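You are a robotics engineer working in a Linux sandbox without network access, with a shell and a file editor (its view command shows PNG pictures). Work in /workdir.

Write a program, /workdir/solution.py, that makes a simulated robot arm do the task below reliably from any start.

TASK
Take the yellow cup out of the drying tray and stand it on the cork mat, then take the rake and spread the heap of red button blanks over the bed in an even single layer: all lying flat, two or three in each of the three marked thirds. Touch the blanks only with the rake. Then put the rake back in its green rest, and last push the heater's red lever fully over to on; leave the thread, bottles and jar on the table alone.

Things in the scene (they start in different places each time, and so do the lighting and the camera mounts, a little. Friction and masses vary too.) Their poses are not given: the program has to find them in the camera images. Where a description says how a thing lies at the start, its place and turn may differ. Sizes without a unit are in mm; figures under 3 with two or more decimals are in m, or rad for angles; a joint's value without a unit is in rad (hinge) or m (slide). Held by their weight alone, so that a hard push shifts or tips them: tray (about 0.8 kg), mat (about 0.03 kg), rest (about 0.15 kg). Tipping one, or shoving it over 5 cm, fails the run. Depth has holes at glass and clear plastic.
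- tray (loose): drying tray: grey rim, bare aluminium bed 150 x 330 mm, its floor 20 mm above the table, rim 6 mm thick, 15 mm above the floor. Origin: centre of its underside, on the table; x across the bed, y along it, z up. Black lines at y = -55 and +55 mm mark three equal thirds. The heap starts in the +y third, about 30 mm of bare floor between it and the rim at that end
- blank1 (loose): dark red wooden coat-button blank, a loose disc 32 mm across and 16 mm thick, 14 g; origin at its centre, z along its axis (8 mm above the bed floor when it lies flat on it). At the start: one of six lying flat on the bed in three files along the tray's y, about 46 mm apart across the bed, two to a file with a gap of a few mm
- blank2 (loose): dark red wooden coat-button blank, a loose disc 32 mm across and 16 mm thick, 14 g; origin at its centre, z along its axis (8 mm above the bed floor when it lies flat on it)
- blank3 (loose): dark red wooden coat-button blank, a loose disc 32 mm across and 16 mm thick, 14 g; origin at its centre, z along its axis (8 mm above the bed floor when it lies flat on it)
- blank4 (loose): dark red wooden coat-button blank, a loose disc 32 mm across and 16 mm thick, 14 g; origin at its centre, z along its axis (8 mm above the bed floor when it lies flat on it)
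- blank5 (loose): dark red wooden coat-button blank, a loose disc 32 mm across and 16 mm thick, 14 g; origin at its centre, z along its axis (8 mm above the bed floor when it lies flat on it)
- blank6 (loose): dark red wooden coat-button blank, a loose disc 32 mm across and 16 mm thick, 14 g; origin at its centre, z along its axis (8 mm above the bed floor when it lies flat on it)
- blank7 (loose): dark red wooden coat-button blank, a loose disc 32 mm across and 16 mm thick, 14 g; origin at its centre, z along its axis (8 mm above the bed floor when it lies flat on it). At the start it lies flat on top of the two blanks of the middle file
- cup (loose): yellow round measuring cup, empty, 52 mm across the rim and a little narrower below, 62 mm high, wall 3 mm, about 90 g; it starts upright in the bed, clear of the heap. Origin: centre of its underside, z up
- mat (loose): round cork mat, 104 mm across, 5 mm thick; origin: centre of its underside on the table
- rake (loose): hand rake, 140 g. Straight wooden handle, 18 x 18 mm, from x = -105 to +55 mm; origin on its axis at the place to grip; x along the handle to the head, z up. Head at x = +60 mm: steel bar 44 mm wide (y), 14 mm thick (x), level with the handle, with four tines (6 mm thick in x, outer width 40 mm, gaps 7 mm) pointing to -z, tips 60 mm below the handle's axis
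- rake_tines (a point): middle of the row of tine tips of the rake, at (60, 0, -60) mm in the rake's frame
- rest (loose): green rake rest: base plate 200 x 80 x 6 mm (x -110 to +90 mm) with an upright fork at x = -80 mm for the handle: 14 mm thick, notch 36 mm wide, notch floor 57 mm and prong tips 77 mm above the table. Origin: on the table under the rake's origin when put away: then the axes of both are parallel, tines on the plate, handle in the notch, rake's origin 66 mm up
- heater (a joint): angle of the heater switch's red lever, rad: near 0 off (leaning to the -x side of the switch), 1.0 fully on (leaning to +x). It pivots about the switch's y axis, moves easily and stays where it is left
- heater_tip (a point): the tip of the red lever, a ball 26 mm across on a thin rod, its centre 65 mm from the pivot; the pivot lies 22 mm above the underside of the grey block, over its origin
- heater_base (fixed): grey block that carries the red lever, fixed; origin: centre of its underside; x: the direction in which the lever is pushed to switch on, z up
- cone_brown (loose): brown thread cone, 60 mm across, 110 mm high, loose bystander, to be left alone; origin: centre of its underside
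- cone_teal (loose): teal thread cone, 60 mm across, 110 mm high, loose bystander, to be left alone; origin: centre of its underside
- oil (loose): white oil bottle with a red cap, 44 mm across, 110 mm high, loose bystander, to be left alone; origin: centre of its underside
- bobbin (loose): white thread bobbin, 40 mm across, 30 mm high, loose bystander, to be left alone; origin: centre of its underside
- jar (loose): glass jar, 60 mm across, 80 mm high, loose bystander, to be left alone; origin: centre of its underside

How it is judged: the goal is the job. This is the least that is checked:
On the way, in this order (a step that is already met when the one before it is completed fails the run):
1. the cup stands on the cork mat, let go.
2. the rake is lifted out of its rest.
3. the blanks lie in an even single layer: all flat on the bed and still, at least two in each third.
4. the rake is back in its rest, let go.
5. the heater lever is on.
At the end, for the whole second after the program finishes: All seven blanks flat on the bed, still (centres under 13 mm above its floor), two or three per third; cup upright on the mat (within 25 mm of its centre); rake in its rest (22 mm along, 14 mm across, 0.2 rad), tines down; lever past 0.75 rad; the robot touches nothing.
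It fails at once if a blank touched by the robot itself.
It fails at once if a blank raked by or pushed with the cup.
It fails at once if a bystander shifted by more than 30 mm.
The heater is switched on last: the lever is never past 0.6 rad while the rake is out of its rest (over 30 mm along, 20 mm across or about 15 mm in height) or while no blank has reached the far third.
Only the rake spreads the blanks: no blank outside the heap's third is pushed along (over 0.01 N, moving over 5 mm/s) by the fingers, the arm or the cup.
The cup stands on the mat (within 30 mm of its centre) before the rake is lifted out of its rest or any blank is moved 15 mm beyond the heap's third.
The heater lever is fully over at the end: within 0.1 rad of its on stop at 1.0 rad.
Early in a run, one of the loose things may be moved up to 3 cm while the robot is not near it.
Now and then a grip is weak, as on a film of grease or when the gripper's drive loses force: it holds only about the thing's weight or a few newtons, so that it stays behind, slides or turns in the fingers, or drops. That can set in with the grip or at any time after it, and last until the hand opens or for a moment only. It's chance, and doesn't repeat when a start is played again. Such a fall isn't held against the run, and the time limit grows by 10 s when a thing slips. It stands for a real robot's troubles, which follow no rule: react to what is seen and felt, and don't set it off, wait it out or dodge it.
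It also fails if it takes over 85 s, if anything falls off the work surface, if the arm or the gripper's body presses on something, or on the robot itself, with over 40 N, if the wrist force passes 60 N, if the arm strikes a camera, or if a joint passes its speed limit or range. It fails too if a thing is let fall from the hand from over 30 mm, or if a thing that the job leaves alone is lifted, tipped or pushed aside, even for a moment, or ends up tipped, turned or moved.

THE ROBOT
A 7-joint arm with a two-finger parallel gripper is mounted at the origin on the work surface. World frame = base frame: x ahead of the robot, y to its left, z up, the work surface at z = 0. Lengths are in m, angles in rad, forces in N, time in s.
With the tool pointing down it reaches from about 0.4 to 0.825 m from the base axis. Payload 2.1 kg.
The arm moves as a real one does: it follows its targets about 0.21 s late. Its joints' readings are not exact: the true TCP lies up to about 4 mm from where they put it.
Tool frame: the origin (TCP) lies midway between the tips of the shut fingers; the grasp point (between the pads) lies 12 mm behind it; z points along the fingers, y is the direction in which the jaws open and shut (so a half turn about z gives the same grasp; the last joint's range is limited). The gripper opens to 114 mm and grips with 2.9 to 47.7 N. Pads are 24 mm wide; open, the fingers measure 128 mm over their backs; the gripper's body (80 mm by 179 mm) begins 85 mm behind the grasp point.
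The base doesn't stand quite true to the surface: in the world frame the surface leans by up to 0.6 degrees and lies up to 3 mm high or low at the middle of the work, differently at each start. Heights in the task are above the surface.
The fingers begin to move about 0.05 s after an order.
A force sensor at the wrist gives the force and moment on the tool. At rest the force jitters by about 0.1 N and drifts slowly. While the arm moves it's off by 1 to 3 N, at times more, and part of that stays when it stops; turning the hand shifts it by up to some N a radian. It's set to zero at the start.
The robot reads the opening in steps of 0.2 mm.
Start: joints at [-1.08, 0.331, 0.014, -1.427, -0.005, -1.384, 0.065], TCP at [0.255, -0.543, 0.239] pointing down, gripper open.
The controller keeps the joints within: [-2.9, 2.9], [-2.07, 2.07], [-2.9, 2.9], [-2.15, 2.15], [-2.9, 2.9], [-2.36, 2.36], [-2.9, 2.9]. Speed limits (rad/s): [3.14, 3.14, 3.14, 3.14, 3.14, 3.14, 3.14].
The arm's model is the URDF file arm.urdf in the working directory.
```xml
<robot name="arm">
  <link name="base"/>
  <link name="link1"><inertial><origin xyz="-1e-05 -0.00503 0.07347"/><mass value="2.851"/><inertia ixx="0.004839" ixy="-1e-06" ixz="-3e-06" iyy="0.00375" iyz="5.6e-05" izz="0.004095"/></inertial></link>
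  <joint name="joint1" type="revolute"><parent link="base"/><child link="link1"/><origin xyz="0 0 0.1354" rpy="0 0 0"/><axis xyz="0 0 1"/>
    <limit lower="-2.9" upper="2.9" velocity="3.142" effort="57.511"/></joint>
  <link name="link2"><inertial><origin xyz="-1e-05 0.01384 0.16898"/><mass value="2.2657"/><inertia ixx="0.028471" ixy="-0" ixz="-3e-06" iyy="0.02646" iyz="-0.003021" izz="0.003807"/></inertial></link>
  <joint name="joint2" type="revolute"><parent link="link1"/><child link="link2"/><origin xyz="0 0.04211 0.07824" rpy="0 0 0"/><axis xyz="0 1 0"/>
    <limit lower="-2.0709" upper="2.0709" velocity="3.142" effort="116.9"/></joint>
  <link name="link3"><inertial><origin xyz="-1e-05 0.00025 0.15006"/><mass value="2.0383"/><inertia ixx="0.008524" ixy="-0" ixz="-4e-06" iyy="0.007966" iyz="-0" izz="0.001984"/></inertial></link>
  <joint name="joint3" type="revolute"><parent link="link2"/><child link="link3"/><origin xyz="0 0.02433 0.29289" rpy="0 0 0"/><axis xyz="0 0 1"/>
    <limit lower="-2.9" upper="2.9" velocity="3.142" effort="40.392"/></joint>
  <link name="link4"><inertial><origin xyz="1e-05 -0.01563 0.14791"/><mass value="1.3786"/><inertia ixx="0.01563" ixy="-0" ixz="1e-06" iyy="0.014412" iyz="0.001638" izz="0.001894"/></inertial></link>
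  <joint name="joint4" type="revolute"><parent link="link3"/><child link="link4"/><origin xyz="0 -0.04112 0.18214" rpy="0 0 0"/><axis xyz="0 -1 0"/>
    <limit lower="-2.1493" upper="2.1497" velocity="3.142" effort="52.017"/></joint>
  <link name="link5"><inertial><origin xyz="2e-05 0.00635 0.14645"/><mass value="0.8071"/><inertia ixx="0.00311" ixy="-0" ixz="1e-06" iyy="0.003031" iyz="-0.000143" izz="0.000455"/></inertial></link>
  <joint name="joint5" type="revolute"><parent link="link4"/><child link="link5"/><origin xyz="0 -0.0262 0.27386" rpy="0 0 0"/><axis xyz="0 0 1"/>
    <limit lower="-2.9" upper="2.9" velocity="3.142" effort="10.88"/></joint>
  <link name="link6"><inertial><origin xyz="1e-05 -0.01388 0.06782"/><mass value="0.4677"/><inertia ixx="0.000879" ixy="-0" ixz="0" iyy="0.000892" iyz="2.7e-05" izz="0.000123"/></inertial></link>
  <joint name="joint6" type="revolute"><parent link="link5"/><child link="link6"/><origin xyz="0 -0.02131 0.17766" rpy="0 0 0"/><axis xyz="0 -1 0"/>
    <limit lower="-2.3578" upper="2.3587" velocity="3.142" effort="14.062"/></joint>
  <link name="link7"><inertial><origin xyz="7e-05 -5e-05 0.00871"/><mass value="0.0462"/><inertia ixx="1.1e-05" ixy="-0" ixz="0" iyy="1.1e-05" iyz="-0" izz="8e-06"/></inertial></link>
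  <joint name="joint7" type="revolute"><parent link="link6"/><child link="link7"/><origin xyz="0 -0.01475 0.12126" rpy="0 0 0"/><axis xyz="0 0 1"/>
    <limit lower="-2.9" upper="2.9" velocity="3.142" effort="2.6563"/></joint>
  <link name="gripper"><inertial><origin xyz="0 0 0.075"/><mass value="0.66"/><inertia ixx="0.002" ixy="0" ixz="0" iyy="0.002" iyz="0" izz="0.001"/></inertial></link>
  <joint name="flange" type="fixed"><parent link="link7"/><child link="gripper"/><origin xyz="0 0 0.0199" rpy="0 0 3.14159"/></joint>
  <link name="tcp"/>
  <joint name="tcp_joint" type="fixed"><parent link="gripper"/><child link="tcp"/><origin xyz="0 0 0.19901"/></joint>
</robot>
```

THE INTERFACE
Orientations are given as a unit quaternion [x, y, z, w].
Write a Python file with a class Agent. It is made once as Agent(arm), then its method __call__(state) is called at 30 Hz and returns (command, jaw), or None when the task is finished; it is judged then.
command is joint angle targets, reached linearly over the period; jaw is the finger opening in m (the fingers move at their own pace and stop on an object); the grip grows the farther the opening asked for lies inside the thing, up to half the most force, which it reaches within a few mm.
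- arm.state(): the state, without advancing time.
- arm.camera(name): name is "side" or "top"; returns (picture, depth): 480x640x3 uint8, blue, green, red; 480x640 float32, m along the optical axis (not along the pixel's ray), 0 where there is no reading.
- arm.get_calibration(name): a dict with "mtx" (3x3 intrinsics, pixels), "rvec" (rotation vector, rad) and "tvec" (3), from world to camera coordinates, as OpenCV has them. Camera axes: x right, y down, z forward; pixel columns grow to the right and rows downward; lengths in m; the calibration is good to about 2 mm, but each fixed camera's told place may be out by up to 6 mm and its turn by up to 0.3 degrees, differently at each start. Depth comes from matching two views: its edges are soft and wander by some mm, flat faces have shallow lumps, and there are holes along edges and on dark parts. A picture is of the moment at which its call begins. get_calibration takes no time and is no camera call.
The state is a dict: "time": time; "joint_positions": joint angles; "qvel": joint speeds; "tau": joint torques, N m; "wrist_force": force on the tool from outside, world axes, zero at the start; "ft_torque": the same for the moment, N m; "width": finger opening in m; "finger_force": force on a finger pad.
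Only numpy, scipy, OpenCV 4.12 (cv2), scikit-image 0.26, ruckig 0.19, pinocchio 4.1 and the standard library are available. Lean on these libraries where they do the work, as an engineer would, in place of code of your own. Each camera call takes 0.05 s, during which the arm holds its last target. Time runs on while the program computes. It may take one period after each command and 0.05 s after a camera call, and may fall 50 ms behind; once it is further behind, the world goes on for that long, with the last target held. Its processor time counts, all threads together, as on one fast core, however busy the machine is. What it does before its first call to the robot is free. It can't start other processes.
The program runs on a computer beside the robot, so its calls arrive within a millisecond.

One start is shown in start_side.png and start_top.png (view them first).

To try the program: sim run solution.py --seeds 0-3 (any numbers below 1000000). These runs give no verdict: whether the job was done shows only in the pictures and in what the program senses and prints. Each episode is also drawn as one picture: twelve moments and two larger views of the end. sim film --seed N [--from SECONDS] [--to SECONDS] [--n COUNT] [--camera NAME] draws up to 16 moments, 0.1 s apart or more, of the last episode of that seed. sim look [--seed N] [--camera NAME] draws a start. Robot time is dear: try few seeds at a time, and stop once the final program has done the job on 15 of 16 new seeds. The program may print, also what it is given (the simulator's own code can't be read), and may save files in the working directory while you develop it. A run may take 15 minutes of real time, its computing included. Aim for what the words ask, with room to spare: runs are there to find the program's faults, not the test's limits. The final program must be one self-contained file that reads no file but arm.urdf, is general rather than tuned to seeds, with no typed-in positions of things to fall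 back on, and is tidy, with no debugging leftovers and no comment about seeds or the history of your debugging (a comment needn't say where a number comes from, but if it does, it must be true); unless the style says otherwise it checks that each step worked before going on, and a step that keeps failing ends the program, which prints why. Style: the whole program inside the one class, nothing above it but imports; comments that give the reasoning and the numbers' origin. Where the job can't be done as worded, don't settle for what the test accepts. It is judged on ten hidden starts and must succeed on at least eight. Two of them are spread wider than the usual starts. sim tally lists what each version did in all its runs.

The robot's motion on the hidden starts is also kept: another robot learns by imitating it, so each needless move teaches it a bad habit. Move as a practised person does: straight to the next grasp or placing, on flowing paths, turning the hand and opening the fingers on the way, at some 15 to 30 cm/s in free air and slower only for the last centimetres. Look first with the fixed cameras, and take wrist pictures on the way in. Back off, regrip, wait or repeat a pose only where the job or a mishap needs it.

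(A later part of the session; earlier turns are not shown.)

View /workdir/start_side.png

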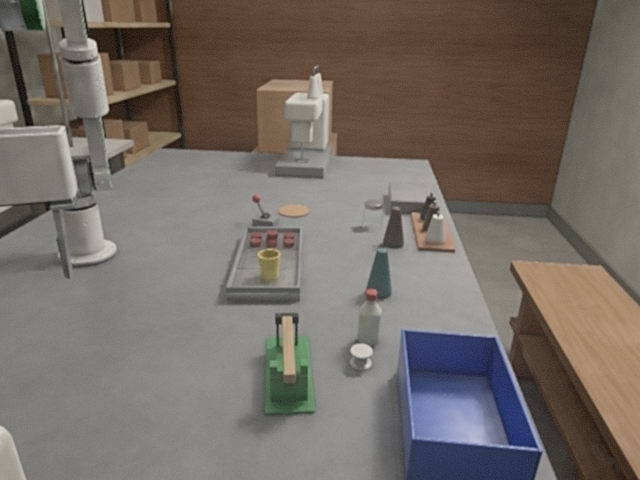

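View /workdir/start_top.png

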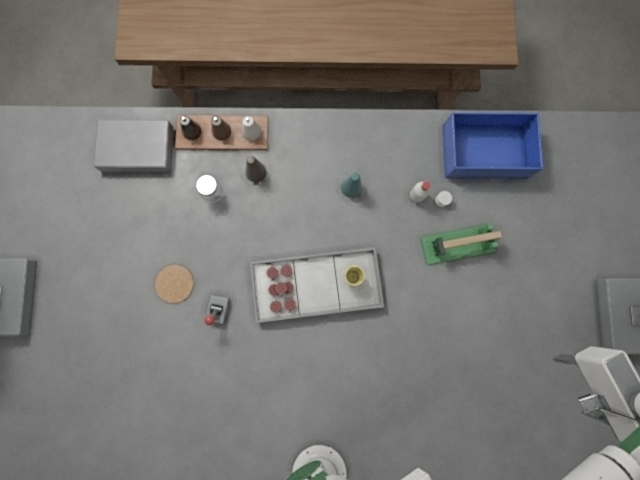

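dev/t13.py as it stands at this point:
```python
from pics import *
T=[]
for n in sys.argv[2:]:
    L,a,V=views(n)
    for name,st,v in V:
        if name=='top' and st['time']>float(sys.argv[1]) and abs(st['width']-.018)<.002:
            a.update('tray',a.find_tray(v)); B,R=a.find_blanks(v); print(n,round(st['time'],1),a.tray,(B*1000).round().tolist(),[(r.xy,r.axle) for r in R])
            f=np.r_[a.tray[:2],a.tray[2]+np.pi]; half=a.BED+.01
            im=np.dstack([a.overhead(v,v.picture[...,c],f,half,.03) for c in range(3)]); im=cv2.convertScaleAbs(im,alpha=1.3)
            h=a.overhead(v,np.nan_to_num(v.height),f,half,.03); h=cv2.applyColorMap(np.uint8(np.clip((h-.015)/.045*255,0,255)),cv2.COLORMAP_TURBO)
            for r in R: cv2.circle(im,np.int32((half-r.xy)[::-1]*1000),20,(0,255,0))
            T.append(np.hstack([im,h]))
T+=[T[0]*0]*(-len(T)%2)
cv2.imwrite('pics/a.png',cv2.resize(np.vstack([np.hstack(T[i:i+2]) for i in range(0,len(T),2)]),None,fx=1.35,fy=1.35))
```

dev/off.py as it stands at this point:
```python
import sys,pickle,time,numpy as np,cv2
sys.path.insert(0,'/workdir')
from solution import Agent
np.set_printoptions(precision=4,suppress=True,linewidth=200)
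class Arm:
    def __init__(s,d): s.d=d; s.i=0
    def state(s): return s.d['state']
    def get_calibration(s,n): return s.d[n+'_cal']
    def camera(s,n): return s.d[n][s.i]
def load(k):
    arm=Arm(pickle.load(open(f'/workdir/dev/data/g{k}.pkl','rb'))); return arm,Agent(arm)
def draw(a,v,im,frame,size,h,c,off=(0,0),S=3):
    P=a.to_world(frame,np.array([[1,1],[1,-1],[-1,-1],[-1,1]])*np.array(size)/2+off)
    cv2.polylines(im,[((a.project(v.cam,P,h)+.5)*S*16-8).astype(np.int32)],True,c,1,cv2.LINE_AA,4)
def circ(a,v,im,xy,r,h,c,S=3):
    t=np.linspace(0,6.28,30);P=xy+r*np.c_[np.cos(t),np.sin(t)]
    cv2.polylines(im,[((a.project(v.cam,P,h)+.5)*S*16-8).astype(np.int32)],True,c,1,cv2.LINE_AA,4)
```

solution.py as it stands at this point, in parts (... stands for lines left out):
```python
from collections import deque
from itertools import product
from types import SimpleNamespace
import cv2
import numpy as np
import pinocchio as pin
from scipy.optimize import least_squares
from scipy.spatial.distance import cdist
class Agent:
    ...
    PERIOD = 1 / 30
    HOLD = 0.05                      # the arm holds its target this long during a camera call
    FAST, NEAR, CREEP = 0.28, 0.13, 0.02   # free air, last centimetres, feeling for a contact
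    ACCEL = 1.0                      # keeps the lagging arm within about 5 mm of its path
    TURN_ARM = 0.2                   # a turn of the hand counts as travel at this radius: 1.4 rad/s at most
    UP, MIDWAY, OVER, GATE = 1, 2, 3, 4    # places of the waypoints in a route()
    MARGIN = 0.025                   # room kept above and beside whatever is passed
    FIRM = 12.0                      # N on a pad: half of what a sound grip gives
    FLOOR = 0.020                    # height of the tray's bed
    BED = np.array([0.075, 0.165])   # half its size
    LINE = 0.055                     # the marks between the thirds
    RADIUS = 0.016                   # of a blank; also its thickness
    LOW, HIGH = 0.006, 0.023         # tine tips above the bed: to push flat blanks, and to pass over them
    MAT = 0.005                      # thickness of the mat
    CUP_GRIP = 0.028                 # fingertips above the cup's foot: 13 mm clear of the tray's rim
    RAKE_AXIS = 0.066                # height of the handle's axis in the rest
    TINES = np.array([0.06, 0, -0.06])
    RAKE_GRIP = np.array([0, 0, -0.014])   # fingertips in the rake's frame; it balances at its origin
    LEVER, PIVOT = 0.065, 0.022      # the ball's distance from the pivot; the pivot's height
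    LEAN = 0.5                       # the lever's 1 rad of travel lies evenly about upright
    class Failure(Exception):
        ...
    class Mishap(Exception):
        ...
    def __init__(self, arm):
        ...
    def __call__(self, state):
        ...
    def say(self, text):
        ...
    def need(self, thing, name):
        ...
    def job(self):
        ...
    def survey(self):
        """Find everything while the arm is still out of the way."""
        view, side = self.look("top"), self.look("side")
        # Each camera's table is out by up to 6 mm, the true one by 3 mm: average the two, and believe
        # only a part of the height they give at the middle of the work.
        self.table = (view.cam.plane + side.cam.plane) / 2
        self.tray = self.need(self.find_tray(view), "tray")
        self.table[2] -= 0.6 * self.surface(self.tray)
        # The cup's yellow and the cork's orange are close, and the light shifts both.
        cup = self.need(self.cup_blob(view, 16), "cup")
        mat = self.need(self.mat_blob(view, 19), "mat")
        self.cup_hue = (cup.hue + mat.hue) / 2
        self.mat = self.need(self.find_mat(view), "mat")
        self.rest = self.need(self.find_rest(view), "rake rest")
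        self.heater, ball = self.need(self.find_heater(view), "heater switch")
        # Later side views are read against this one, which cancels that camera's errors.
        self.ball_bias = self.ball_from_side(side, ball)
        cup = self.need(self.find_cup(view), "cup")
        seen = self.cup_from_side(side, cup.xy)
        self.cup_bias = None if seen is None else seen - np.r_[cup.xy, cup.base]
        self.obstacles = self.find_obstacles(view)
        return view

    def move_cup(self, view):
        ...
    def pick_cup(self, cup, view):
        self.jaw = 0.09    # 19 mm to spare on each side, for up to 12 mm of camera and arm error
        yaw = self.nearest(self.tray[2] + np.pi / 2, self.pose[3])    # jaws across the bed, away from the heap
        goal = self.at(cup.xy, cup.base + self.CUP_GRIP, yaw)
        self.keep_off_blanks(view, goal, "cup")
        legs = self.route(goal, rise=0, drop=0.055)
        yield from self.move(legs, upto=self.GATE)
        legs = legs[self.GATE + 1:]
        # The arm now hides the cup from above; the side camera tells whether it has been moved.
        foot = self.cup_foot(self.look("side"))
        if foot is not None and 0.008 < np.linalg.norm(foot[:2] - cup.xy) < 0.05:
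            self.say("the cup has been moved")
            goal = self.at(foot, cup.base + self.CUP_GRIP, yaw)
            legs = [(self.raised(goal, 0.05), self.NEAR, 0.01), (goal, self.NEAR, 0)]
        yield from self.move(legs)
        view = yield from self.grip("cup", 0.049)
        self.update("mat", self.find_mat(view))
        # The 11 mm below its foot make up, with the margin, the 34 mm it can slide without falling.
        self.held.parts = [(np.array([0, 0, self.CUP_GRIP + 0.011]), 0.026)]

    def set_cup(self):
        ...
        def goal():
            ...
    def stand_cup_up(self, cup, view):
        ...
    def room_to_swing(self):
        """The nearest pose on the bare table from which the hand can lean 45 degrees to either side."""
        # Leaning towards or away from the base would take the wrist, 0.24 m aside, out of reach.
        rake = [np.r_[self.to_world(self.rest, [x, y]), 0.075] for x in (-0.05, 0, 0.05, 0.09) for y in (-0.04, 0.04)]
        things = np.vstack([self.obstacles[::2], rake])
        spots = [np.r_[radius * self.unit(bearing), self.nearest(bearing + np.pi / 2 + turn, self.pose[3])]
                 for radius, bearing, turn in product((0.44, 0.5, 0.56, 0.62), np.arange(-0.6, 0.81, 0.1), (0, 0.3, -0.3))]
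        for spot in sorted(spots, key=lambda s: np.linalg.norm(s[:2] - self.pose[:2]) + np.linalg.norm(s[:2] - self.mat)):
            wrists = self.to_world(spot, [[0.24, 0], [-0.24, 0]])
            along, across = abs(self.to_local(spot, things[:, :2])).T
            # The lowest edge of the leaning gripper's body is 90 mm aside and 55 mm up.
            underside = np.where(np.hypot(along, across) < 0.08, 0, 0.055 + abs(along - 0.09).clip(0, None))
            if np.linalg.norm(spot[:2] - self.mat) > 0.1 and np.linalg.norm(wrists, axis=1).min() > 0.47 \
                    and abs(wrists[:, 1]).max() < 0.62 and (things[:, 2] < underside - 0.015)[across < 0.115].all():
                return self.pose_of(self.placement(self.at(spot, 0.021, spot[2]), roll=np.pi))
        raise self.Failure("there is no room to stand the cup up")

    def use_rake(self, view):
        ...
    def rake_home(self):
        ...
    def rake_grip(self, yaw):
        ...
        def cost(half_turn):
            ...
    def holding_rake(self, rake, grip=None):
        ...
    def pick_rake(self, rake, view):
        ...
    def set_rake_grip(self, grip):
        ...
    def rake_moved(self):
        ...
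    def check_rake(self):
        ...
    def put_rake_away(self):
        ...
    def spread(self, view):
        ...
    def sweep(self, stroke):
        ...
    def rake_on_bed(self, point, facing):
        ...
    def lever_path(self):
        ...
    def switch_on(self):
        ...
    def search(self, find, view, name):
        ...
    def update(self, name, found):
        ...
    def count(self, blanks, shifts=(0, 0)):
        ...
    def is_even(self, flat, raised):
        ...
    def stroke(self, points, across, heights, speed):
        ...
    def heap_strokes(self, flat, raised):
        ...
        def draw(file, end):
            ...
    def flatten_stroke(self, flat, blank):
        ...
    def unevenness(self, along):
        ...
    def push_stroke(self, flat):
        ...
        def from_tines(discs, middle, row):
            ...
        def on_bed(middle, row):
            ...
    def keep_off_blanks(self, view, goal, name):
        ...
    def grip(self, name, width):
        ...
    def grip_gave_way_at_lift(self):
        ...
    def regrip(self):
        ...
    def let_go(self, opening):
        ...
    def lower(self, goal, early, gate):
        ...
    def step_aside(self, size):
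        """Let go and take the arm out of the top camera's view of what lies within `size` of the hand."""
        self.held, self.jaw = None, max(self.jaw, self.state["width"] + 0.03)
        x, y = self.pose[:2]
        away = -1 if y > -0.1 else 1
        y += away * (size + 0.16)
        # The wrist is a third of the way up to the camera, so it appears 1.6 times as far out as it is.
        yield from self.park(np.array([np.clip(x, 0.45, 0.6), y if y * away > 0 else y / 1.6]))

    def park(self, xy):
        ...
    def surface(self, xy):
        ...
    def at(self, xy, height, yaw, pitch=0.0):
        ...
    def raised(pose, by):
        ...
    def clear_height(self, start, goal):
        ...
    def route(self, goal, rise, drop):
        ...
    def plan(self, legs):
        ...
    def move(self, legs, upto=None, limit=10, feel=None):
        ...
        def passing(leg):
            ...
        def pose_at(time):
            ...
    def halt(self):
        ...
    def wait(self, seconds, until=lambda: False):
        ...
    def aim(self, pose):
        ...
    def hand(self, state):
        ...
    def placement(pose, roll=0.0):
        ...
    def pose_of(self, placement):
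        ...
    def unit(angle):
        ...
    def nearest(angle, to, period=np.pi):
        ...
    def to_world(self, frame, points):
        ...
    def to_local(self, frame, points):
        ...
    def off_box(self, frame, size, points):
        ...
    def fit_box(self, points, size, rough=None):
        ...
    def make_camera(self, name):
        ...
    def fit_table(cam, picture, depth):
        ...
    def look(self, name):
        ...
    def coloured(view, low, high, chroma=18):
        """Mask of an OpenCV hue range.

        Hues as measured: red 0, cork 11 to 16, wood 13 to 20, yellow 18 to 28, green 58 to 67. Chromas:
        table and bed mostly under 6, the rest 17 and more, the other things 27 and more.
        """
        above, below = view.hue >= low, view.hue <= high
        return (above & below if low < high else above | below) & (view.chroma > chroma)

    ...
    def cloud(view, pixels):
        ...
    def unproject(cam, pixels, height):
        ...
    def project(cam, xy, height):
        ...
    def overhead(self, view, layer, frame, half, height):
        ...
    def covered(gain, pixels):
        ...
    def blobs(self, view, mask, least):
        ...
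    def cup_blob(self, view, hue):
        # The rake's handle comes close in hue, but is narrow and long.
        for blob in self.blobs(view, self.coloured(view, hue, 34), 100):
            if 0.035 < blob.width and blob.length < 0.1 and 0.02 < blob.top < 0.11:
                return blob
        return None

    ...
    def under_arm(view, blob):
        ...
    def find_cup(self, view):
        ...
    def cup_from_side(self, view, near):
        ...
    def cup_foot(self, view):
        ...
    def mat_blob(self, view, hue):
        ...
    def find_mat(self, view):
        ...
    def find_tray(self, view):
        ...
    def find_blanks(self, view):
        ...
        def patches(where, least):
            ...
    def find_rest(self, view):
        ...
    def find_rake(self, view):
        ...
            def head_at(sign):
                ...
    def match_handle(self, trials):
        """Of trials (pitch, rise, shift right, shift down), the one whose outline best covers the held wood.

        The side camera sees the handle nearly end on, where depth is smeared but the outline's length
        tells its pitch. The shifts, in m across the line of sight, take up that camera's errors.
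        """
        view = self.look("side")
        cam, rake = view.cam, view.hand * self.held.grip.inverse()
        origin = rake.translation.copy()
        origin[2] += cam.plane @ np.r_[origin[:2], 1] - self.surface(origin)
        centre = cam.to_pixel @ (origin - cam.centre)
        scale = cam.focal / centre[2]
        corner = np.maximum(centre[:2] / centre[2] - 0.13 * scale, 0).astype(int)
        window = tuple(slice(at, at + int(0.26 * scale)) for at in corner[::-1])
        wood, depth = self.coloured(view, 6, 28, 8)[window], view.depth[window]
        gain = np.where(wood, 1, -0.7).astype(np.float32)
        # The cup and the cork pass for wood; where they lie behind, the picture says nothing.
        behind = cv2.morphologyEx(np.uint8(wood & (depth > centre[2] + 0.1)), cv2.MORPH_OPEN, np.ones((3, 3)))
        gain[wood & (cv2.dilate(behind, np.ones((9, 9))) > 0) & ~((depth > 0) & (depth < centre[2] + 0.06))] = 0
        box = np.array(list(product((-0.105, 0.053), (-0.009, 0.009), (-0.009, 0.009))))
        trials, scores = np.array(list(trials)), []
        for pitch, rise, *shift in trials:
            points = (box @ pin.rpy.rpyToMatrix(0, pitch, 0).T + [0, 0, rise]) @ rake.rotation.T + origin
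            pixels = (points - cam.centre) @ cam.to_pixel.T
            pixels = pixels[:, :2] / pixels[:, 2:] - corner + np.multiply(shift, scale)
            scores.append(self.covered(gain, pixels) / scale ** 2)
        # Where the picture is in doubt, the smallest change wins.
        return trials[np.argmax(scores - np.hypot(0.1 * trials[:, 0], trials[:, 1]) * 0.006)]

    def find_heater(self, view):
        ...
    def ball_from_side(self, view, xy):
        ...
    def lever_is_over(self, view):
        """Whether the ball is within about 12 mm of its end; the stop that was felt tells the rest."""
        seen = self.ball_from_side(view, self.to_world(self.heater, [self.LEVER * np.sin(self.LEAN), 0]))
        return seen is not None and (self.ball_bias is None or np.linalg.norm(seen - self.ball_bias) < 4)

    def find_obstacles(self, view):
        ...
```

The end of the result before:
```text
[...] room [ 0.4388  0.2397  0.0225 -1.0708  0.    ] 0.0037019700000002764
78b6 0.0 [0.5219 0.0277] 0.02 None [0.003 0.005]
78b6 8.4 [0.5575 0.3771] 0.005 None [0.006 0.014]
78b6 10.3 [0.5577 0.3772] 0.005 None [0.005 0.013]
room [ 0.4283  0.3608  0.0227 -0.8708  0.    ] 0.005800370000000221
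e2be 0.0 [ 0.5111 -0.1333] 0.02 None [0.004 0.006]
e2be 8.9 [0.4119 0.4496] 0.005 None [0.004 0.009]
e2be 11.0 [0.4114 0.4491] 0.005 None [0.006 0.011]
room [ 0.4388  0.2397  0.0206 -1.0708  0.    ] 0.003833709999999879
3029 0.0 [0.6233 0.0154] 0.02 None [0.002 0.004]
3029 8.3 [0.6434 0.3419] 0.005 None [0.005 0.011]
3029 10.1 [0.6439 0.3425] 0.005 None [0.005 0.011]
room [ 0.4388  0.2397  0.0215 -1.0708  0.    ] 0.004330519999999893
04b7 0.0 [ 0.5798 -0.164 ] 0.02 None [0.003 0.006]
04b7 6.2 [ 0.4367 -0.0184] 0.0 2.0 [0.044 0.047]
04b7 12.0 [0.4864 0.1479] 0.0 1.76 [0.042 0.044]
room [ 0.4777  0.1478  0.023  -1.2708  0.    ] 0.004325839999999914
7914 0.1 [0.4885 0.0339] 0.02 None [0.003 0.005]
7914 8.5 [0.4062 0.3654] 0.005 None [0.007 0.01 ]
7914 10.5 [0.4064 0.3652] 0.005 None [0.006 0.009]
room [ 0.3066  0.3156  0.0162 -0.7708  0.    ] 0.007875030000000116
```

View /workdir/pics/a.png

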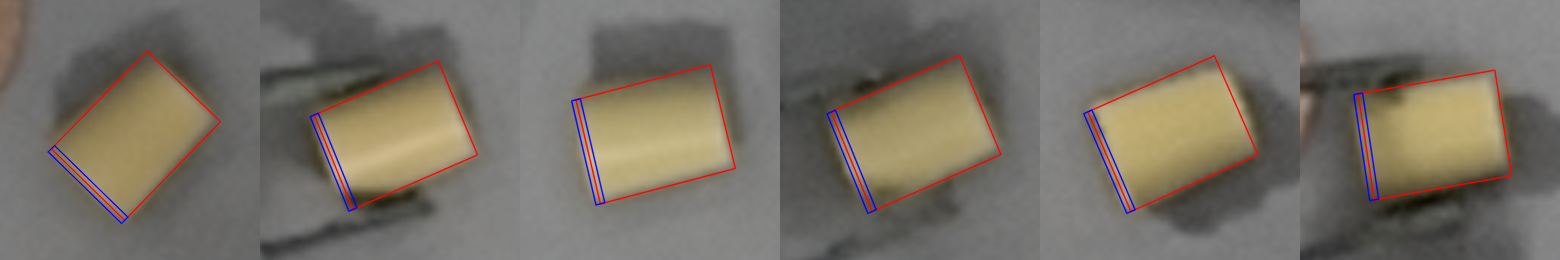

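```bash
cd /workdir && python3 - <<'E'
s=open('solution.py').read()
def rep(a,b):
    global s
    assert s.count(a)==1,(s.count(a),a)
    s=s.replace(a,b)
rep('''        # The arm now hides the cup from above; the side camera tells whether it has been moved.
        foot = self.cup_foot(self.look("side"))
        if foot is not None and 0.008 < np.linalg.norm(foot[:2] - cup.xy) < 0.05:
''','''        # The arm now hides the cup from above; the side camera tells whether it has been moved. It does
        # so to about 2 mm in the tray, where it was read against the top one.
        foot = self.cup_foot(self.look("side"))
        if foot is not None and cup.base == self.FLOOR and np.linalg.norm(foot[:2] - cup.xy) > 0.007:
''')
rep('''        seen = self.ball_from_side(view, self.to_world(self.heater, [self.LEVER * np.sin(self.LEAN), 0]))
        return seen is not None and (self.ball_bias is None or np.linalg.norm(seen - self.ball_bias) < 4)
''','''        on, off = (self.ball_from_side(view, self.to_world(self.heater, [self.LEVER * np.sin(angle), 0]))
                   for angle in (self.LEAN, -self.LEAN))
        if on is None:
            return off is None    # hidden behind something
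        return self.ball_bias is None or np.linalg.norm(on - self.ball_bias) < 4
''')
rep('''        cup = self.need(self.cup_blob(view, 16), "cup")
        mat = self.need(self.mat_blob(view, 19), "mat")
''','''        cup = self.need(self.cup_blob(view, 13), "cup")
        mat = self.need(self.mat_blob(view, 22), "mat")
''')
rep('''        # The rake's handle comes close in hue, but is narrow and long.
''','''        # The rake's handle comes close in hue but is long, the mat is low and the brown cone is tall.
''')
rep("0.02 < blob.top < 0.11:","0.02 < blob.top < 0.098:")
open('solution.py','w').write(s)
E
awk 'length>118{print FILENAME":"NR": "length": "$0}' solution.py; python3 -m pyflakes solution.py 2>&1 | head; python3 - <<'E'
import sys; sys.path.insert(0,'/workdir/dev')
from off import *
import glob
T=[]
for f in sorted(glob.glob('/workdir/dev/data/g*.pkl')):
    k=f.split('/g')[1][:-4]; arm,a=load(k); a.state=arm.state(); v=a.survey(); b=a.cup_blob(v,a.cup_hue); T.append((b.top,b.width,b.length,a.cup_hue))
print(np.percentile(T,[0,50,100],axis=0)); print(a.cameras['top'].centre,a.cameras['side'].centre)
E
```

```text
solution.py:216: 123:         yield from self.move([(self.raised(lying, 0.04) + slant, self.NEAR, 0.01), (self.raised(standing, 0.03), 0.15, 0)])
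solution.py:226: 123:                  for radius, bearing, turn in product((0.44, 0.5, 0.56, 0.62), np.arange(-0.6, 0.81, 0.1), (0, 0.3, -0.3))]
solution.py:227: 122:         for spot in sorted(spots, key=lambda s: np.linalg.norm(s[:2] - self.pose[:2]) + np.linalg.norm(s[:2] - self.mat)):
solution.py:305: 121:         pitch, rise = self.match_handle(product(pitches, np.arange(-0.021, 0.004, 0.003), *self.held.shift[:, None]))[:2]
solution.py:346: 119:             yield from self.move(self.route(self.holding_rake(self.rake_home()), rise=0.02, drop=0.04), upto=self.OVER)
solution.py:938: 119:             rows, cols = np.nonzero(cv2.drawContours(np.zeros((h, w), np.uint8), [contour], 0, 1, -1, offset=(-u, -v)))
solution.py:997: 121:         return SimpleNamespace(xy=self.unproject(view.cam, blob.middle + shift, base + 0.024)[0], base=base, mouth=mouth)
solution.py:1026: 119:         covered = cv2.dilate(cv2.morphologyEx(np.uint8(~(view.height < 0.045)), cv2.MORPH_OPEN, np.ones((2, 2))), None)
solution.py:1038: 120:         mask = cv2.morphologyEx(np.uint8((view.height > 0.012) & (view.height < 0.1)), cv2.MORPH_CLOSE, np.ones((3, 3)))
solution.py:1103: 120:                 centres[i] += np.linalg.solve(normals.T @ normals + np.eye(2), normals.T @ (distance[mine, i] - radius))
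solution.py:1142: 120:             level, rise = least_squares(lambda p: p[0] + p[1] * pixels[known] @ axis - heights[known], [blob.height, 0],
solution.py:1146: 119:             seated = abs(slope) < 0.1 and abs(level - 0.074) < 0.008 and np.linalg.norm(blob.xy - self.rest[:2]) < 0.06
solution.py:1149: 120:             outline = self.unproject(view.cam, blob.outline, level - 0.004 + rise * (blob.outline - blob.middle) @ axis)
[[ 0.0558  0.0503  0.0503 15.    ]
 [ 0.0606  0.054   0.0562 17.5   ]
 [ 0.0663  0.0586  0.0648 21.    ]]
[ 0.4136 -0.0063  1.2207] [ 0.7162 -1.0279  0.5452]
```

```bash
cd /workdir && python3 - <<'E'
s=open('solution.py').read()
def rep(a,b):
    global s
    assert s.count(a)==1,(s.count(a),a)
    s=s.replace(a,b)
rep('''        yield from self.move([(self.raised(lying, 0.04) + slant, self.NEAR, 0.01), (self.raised(standing, 0.03), 0.15, 0)])
''','''        yield from self.move([(self.raised(lying, 0.04) + slant, self.NEAR, 0.01),
                              (self.raised(standing, 0.03), 0.15, 0)])
''')
rep('''        spots = [np.r_[radius * self.unit(bearing), self.nearest(bearing + np.pi / 2 + turn, self.pose[3])]
                 for radius, bearing, turn in product((0.44, 0.5, 0.56, 0.62), np.arange(-0.6, 0.81, 0.1), (0, 0.3, -0.3))]
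        for spot in sorted(spots, key=lambda s: np.linalg.norm(s[:2] - self.pose[:2]) + np.linalg.norm(s[:2] - self.mat)):
''','''        grid = product((0.44, 0.5, 0.56, 0.62), np.arange(-0.6, 0.81, 0.1), (0, 0.3, -0.3))
        spots = [np.r_[radius * self.unit(bearing), self.nearest(bearing + np.pi / 2 + turn, self.pose[3])]
                 for radius, bearing, turn in grid]
        spots.sort(key=lambda spot: np.linalg.norm(spot[:2] - self.pose[:2]) + np.linalg.norm(spot[:2] - self.mat))
        for spot in spots:
''')
rep('''        pitch, rise = self.match_handle(product(pitches, np.arange(-0.021, 0.004, 0.003), *self.held.shift[:, None]))[:2]
''','''        rises = np.arange(-0.021, 0.004, 0.003)
        pitch, rise = self.match_handle(product(pitches, rises, *self.held.shift[:, None]))[:2]
''')
rep('''        return SimpleNamespace(xy=self.unproject(view.cam, blob.middle + shift, base + 0.024)[0], base=base, mouth=mouth)
''','''        xy = self.unproject(view.cam, blob.middle + shift, base + 0.024)[0]
        return SimpleNamespace(xy=xy, base=base, mouth=mouth)
''')
rep("# The wrist is a third of the way up to the camera, so it appears 1.6 times as far out as it is.",
    "# The wrist is 0.4 of the way up to the camera, so it appears about 1.6 times as far out as it is.")
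rep('''        table and bed mostly under 6, the rest 17 and more, the other things 27 and more.''',
    '''        table and bed about 5, the green 17 and more, the other colours 27 and more.''')
rep('''        wood, depth = self.coloured(view, 6, 28, 8)[window], view.depth[window]
''','''        wood, depth = self.coloured(view, 6, 28, 8)[window], view.depth[window]    # dull in the fingers' shade
''')
open('solution.py','w').write(s)
E
awk 'length>120{print NR}' solution.py; cat dev/inject.py; (cat solution.py dev/logtail.py; echo "FAULTS={}; SLOW={'a9ea':.06}"; cat dev/inject.py) > dev/faulty.py; sim run dev/faulty.py --seeds 4
```

```text

_Logged=Agent
class Agent(_Logged):
    def __init__(s,arm):
        super().__init__(arm); s.faults=list(FAULTS.get(s.name,[])); s.t0=None; s.until=-1; s.w=0
        if s.name in SLOW:
            hs=s.heap_strokes
            def slow(f,r):
                S=hs(f,r)
                if S and not getattr(s,'slowed',0): S[0].speed=.04; S[0].points[-1,1]=SLOW[s.name]; s.slowed=1
                return S
            s.heap_strokes=slow
    def __call__(s,st):
        r=super().__call__(st)
        if r is None: return r
        if s.held is None: s.t0=None
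        elif s.t0 is None: s.t0=st['time']
        if s.faults and s.held is not None and s.held.name==s.faults[0][0] and st['time']-s.t0>s.faults[0][1]:
            f=s.faults.pop(0); s.until=st['time']+f[2]; s.w=st['width']+.003; print(f"{st['time']:.1f} INJECT",f)
        return (r[0],s.w) if st['time']<s.until else r
seed 4: ran (37.97 s, 0.3 s of it while the program computed)
  peaks (forces smoothed over 0.04 s; joint_speed as a share of its limit): {'wrist_N': 8.34, 'joint_speed': 0.3}
  printed:
    log a9ea
    23.4 s: touching up: [2, 2, 2] flat per third, 1 not flat
    28.4 s: blanks per third: [2, 3, 2]
    36.3 s: done
seed 4 drawn, picture: /workdir/pics/film_75_4.png
1 run
```

View /workdir/pics/film_75_4.png

```bash
cd /workdir && python3 dev/t13.py 15 a9ea
```

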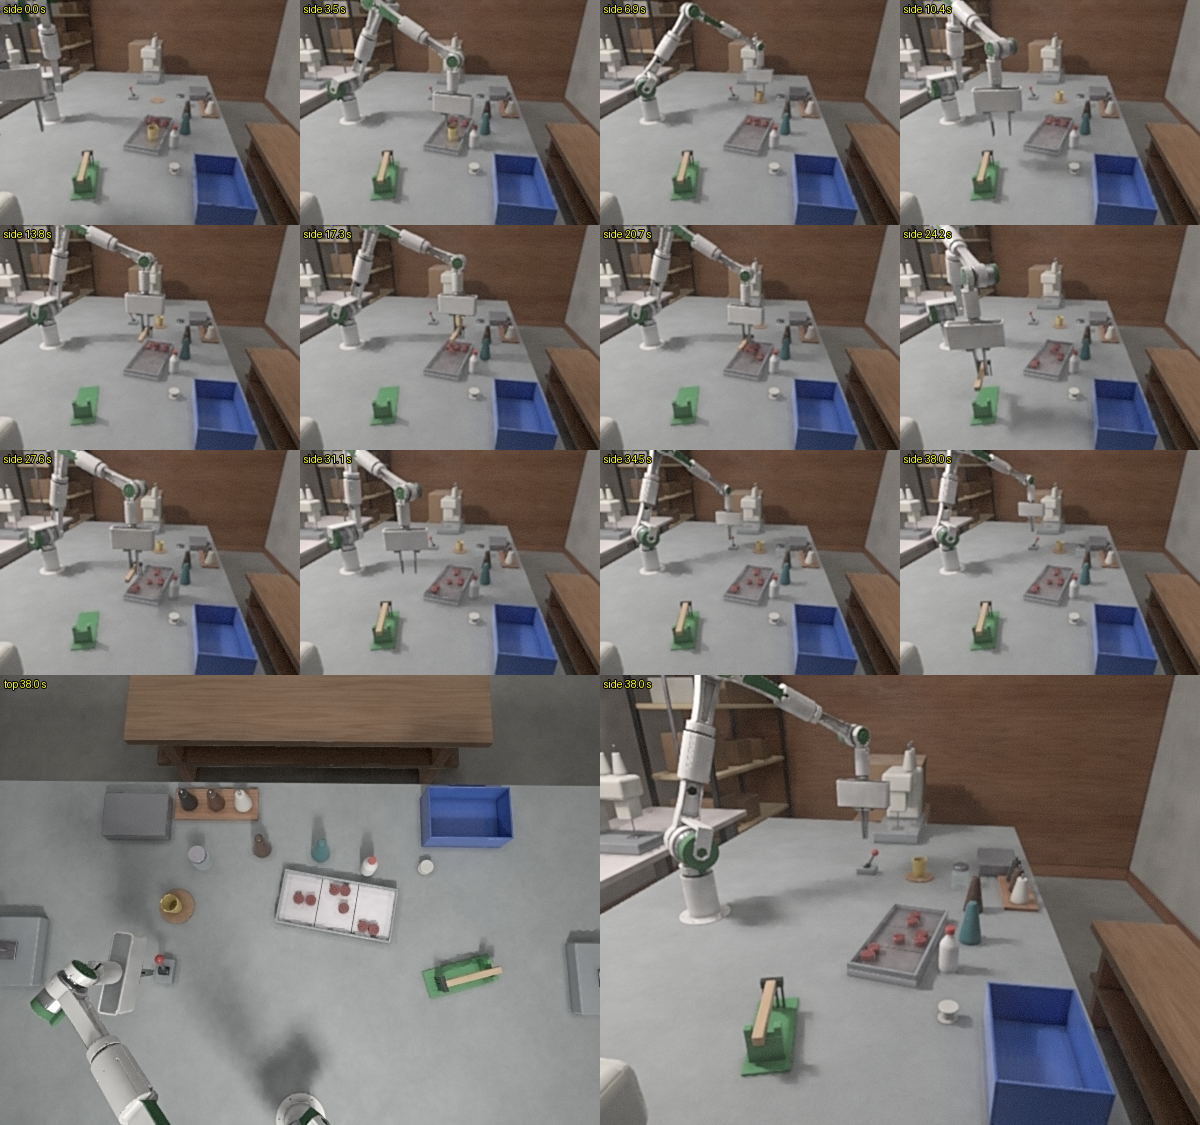

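```text
a9ea 23.4 [ 0.5934 -0.0979  6.1099] [[-49.0, -117.0], [-46.0, -86.0], [2.0, 80.0], [1.0, 115.0], [46.0, 15.0], [50.0, -17.0]] [(array([-0.005 ,  0.0391]), array([-0.0637, -0.998 ]))]
a9ea 28.4 [ 0.5933 -0.0975  6.1092] [[-48.0, -118.0], [-46.0, -87.0], [-3.0, -21.0], [2.0, 79.0], [1.0, 114.0], [46.0, 14.0], [50.0, -17.0]] []
```

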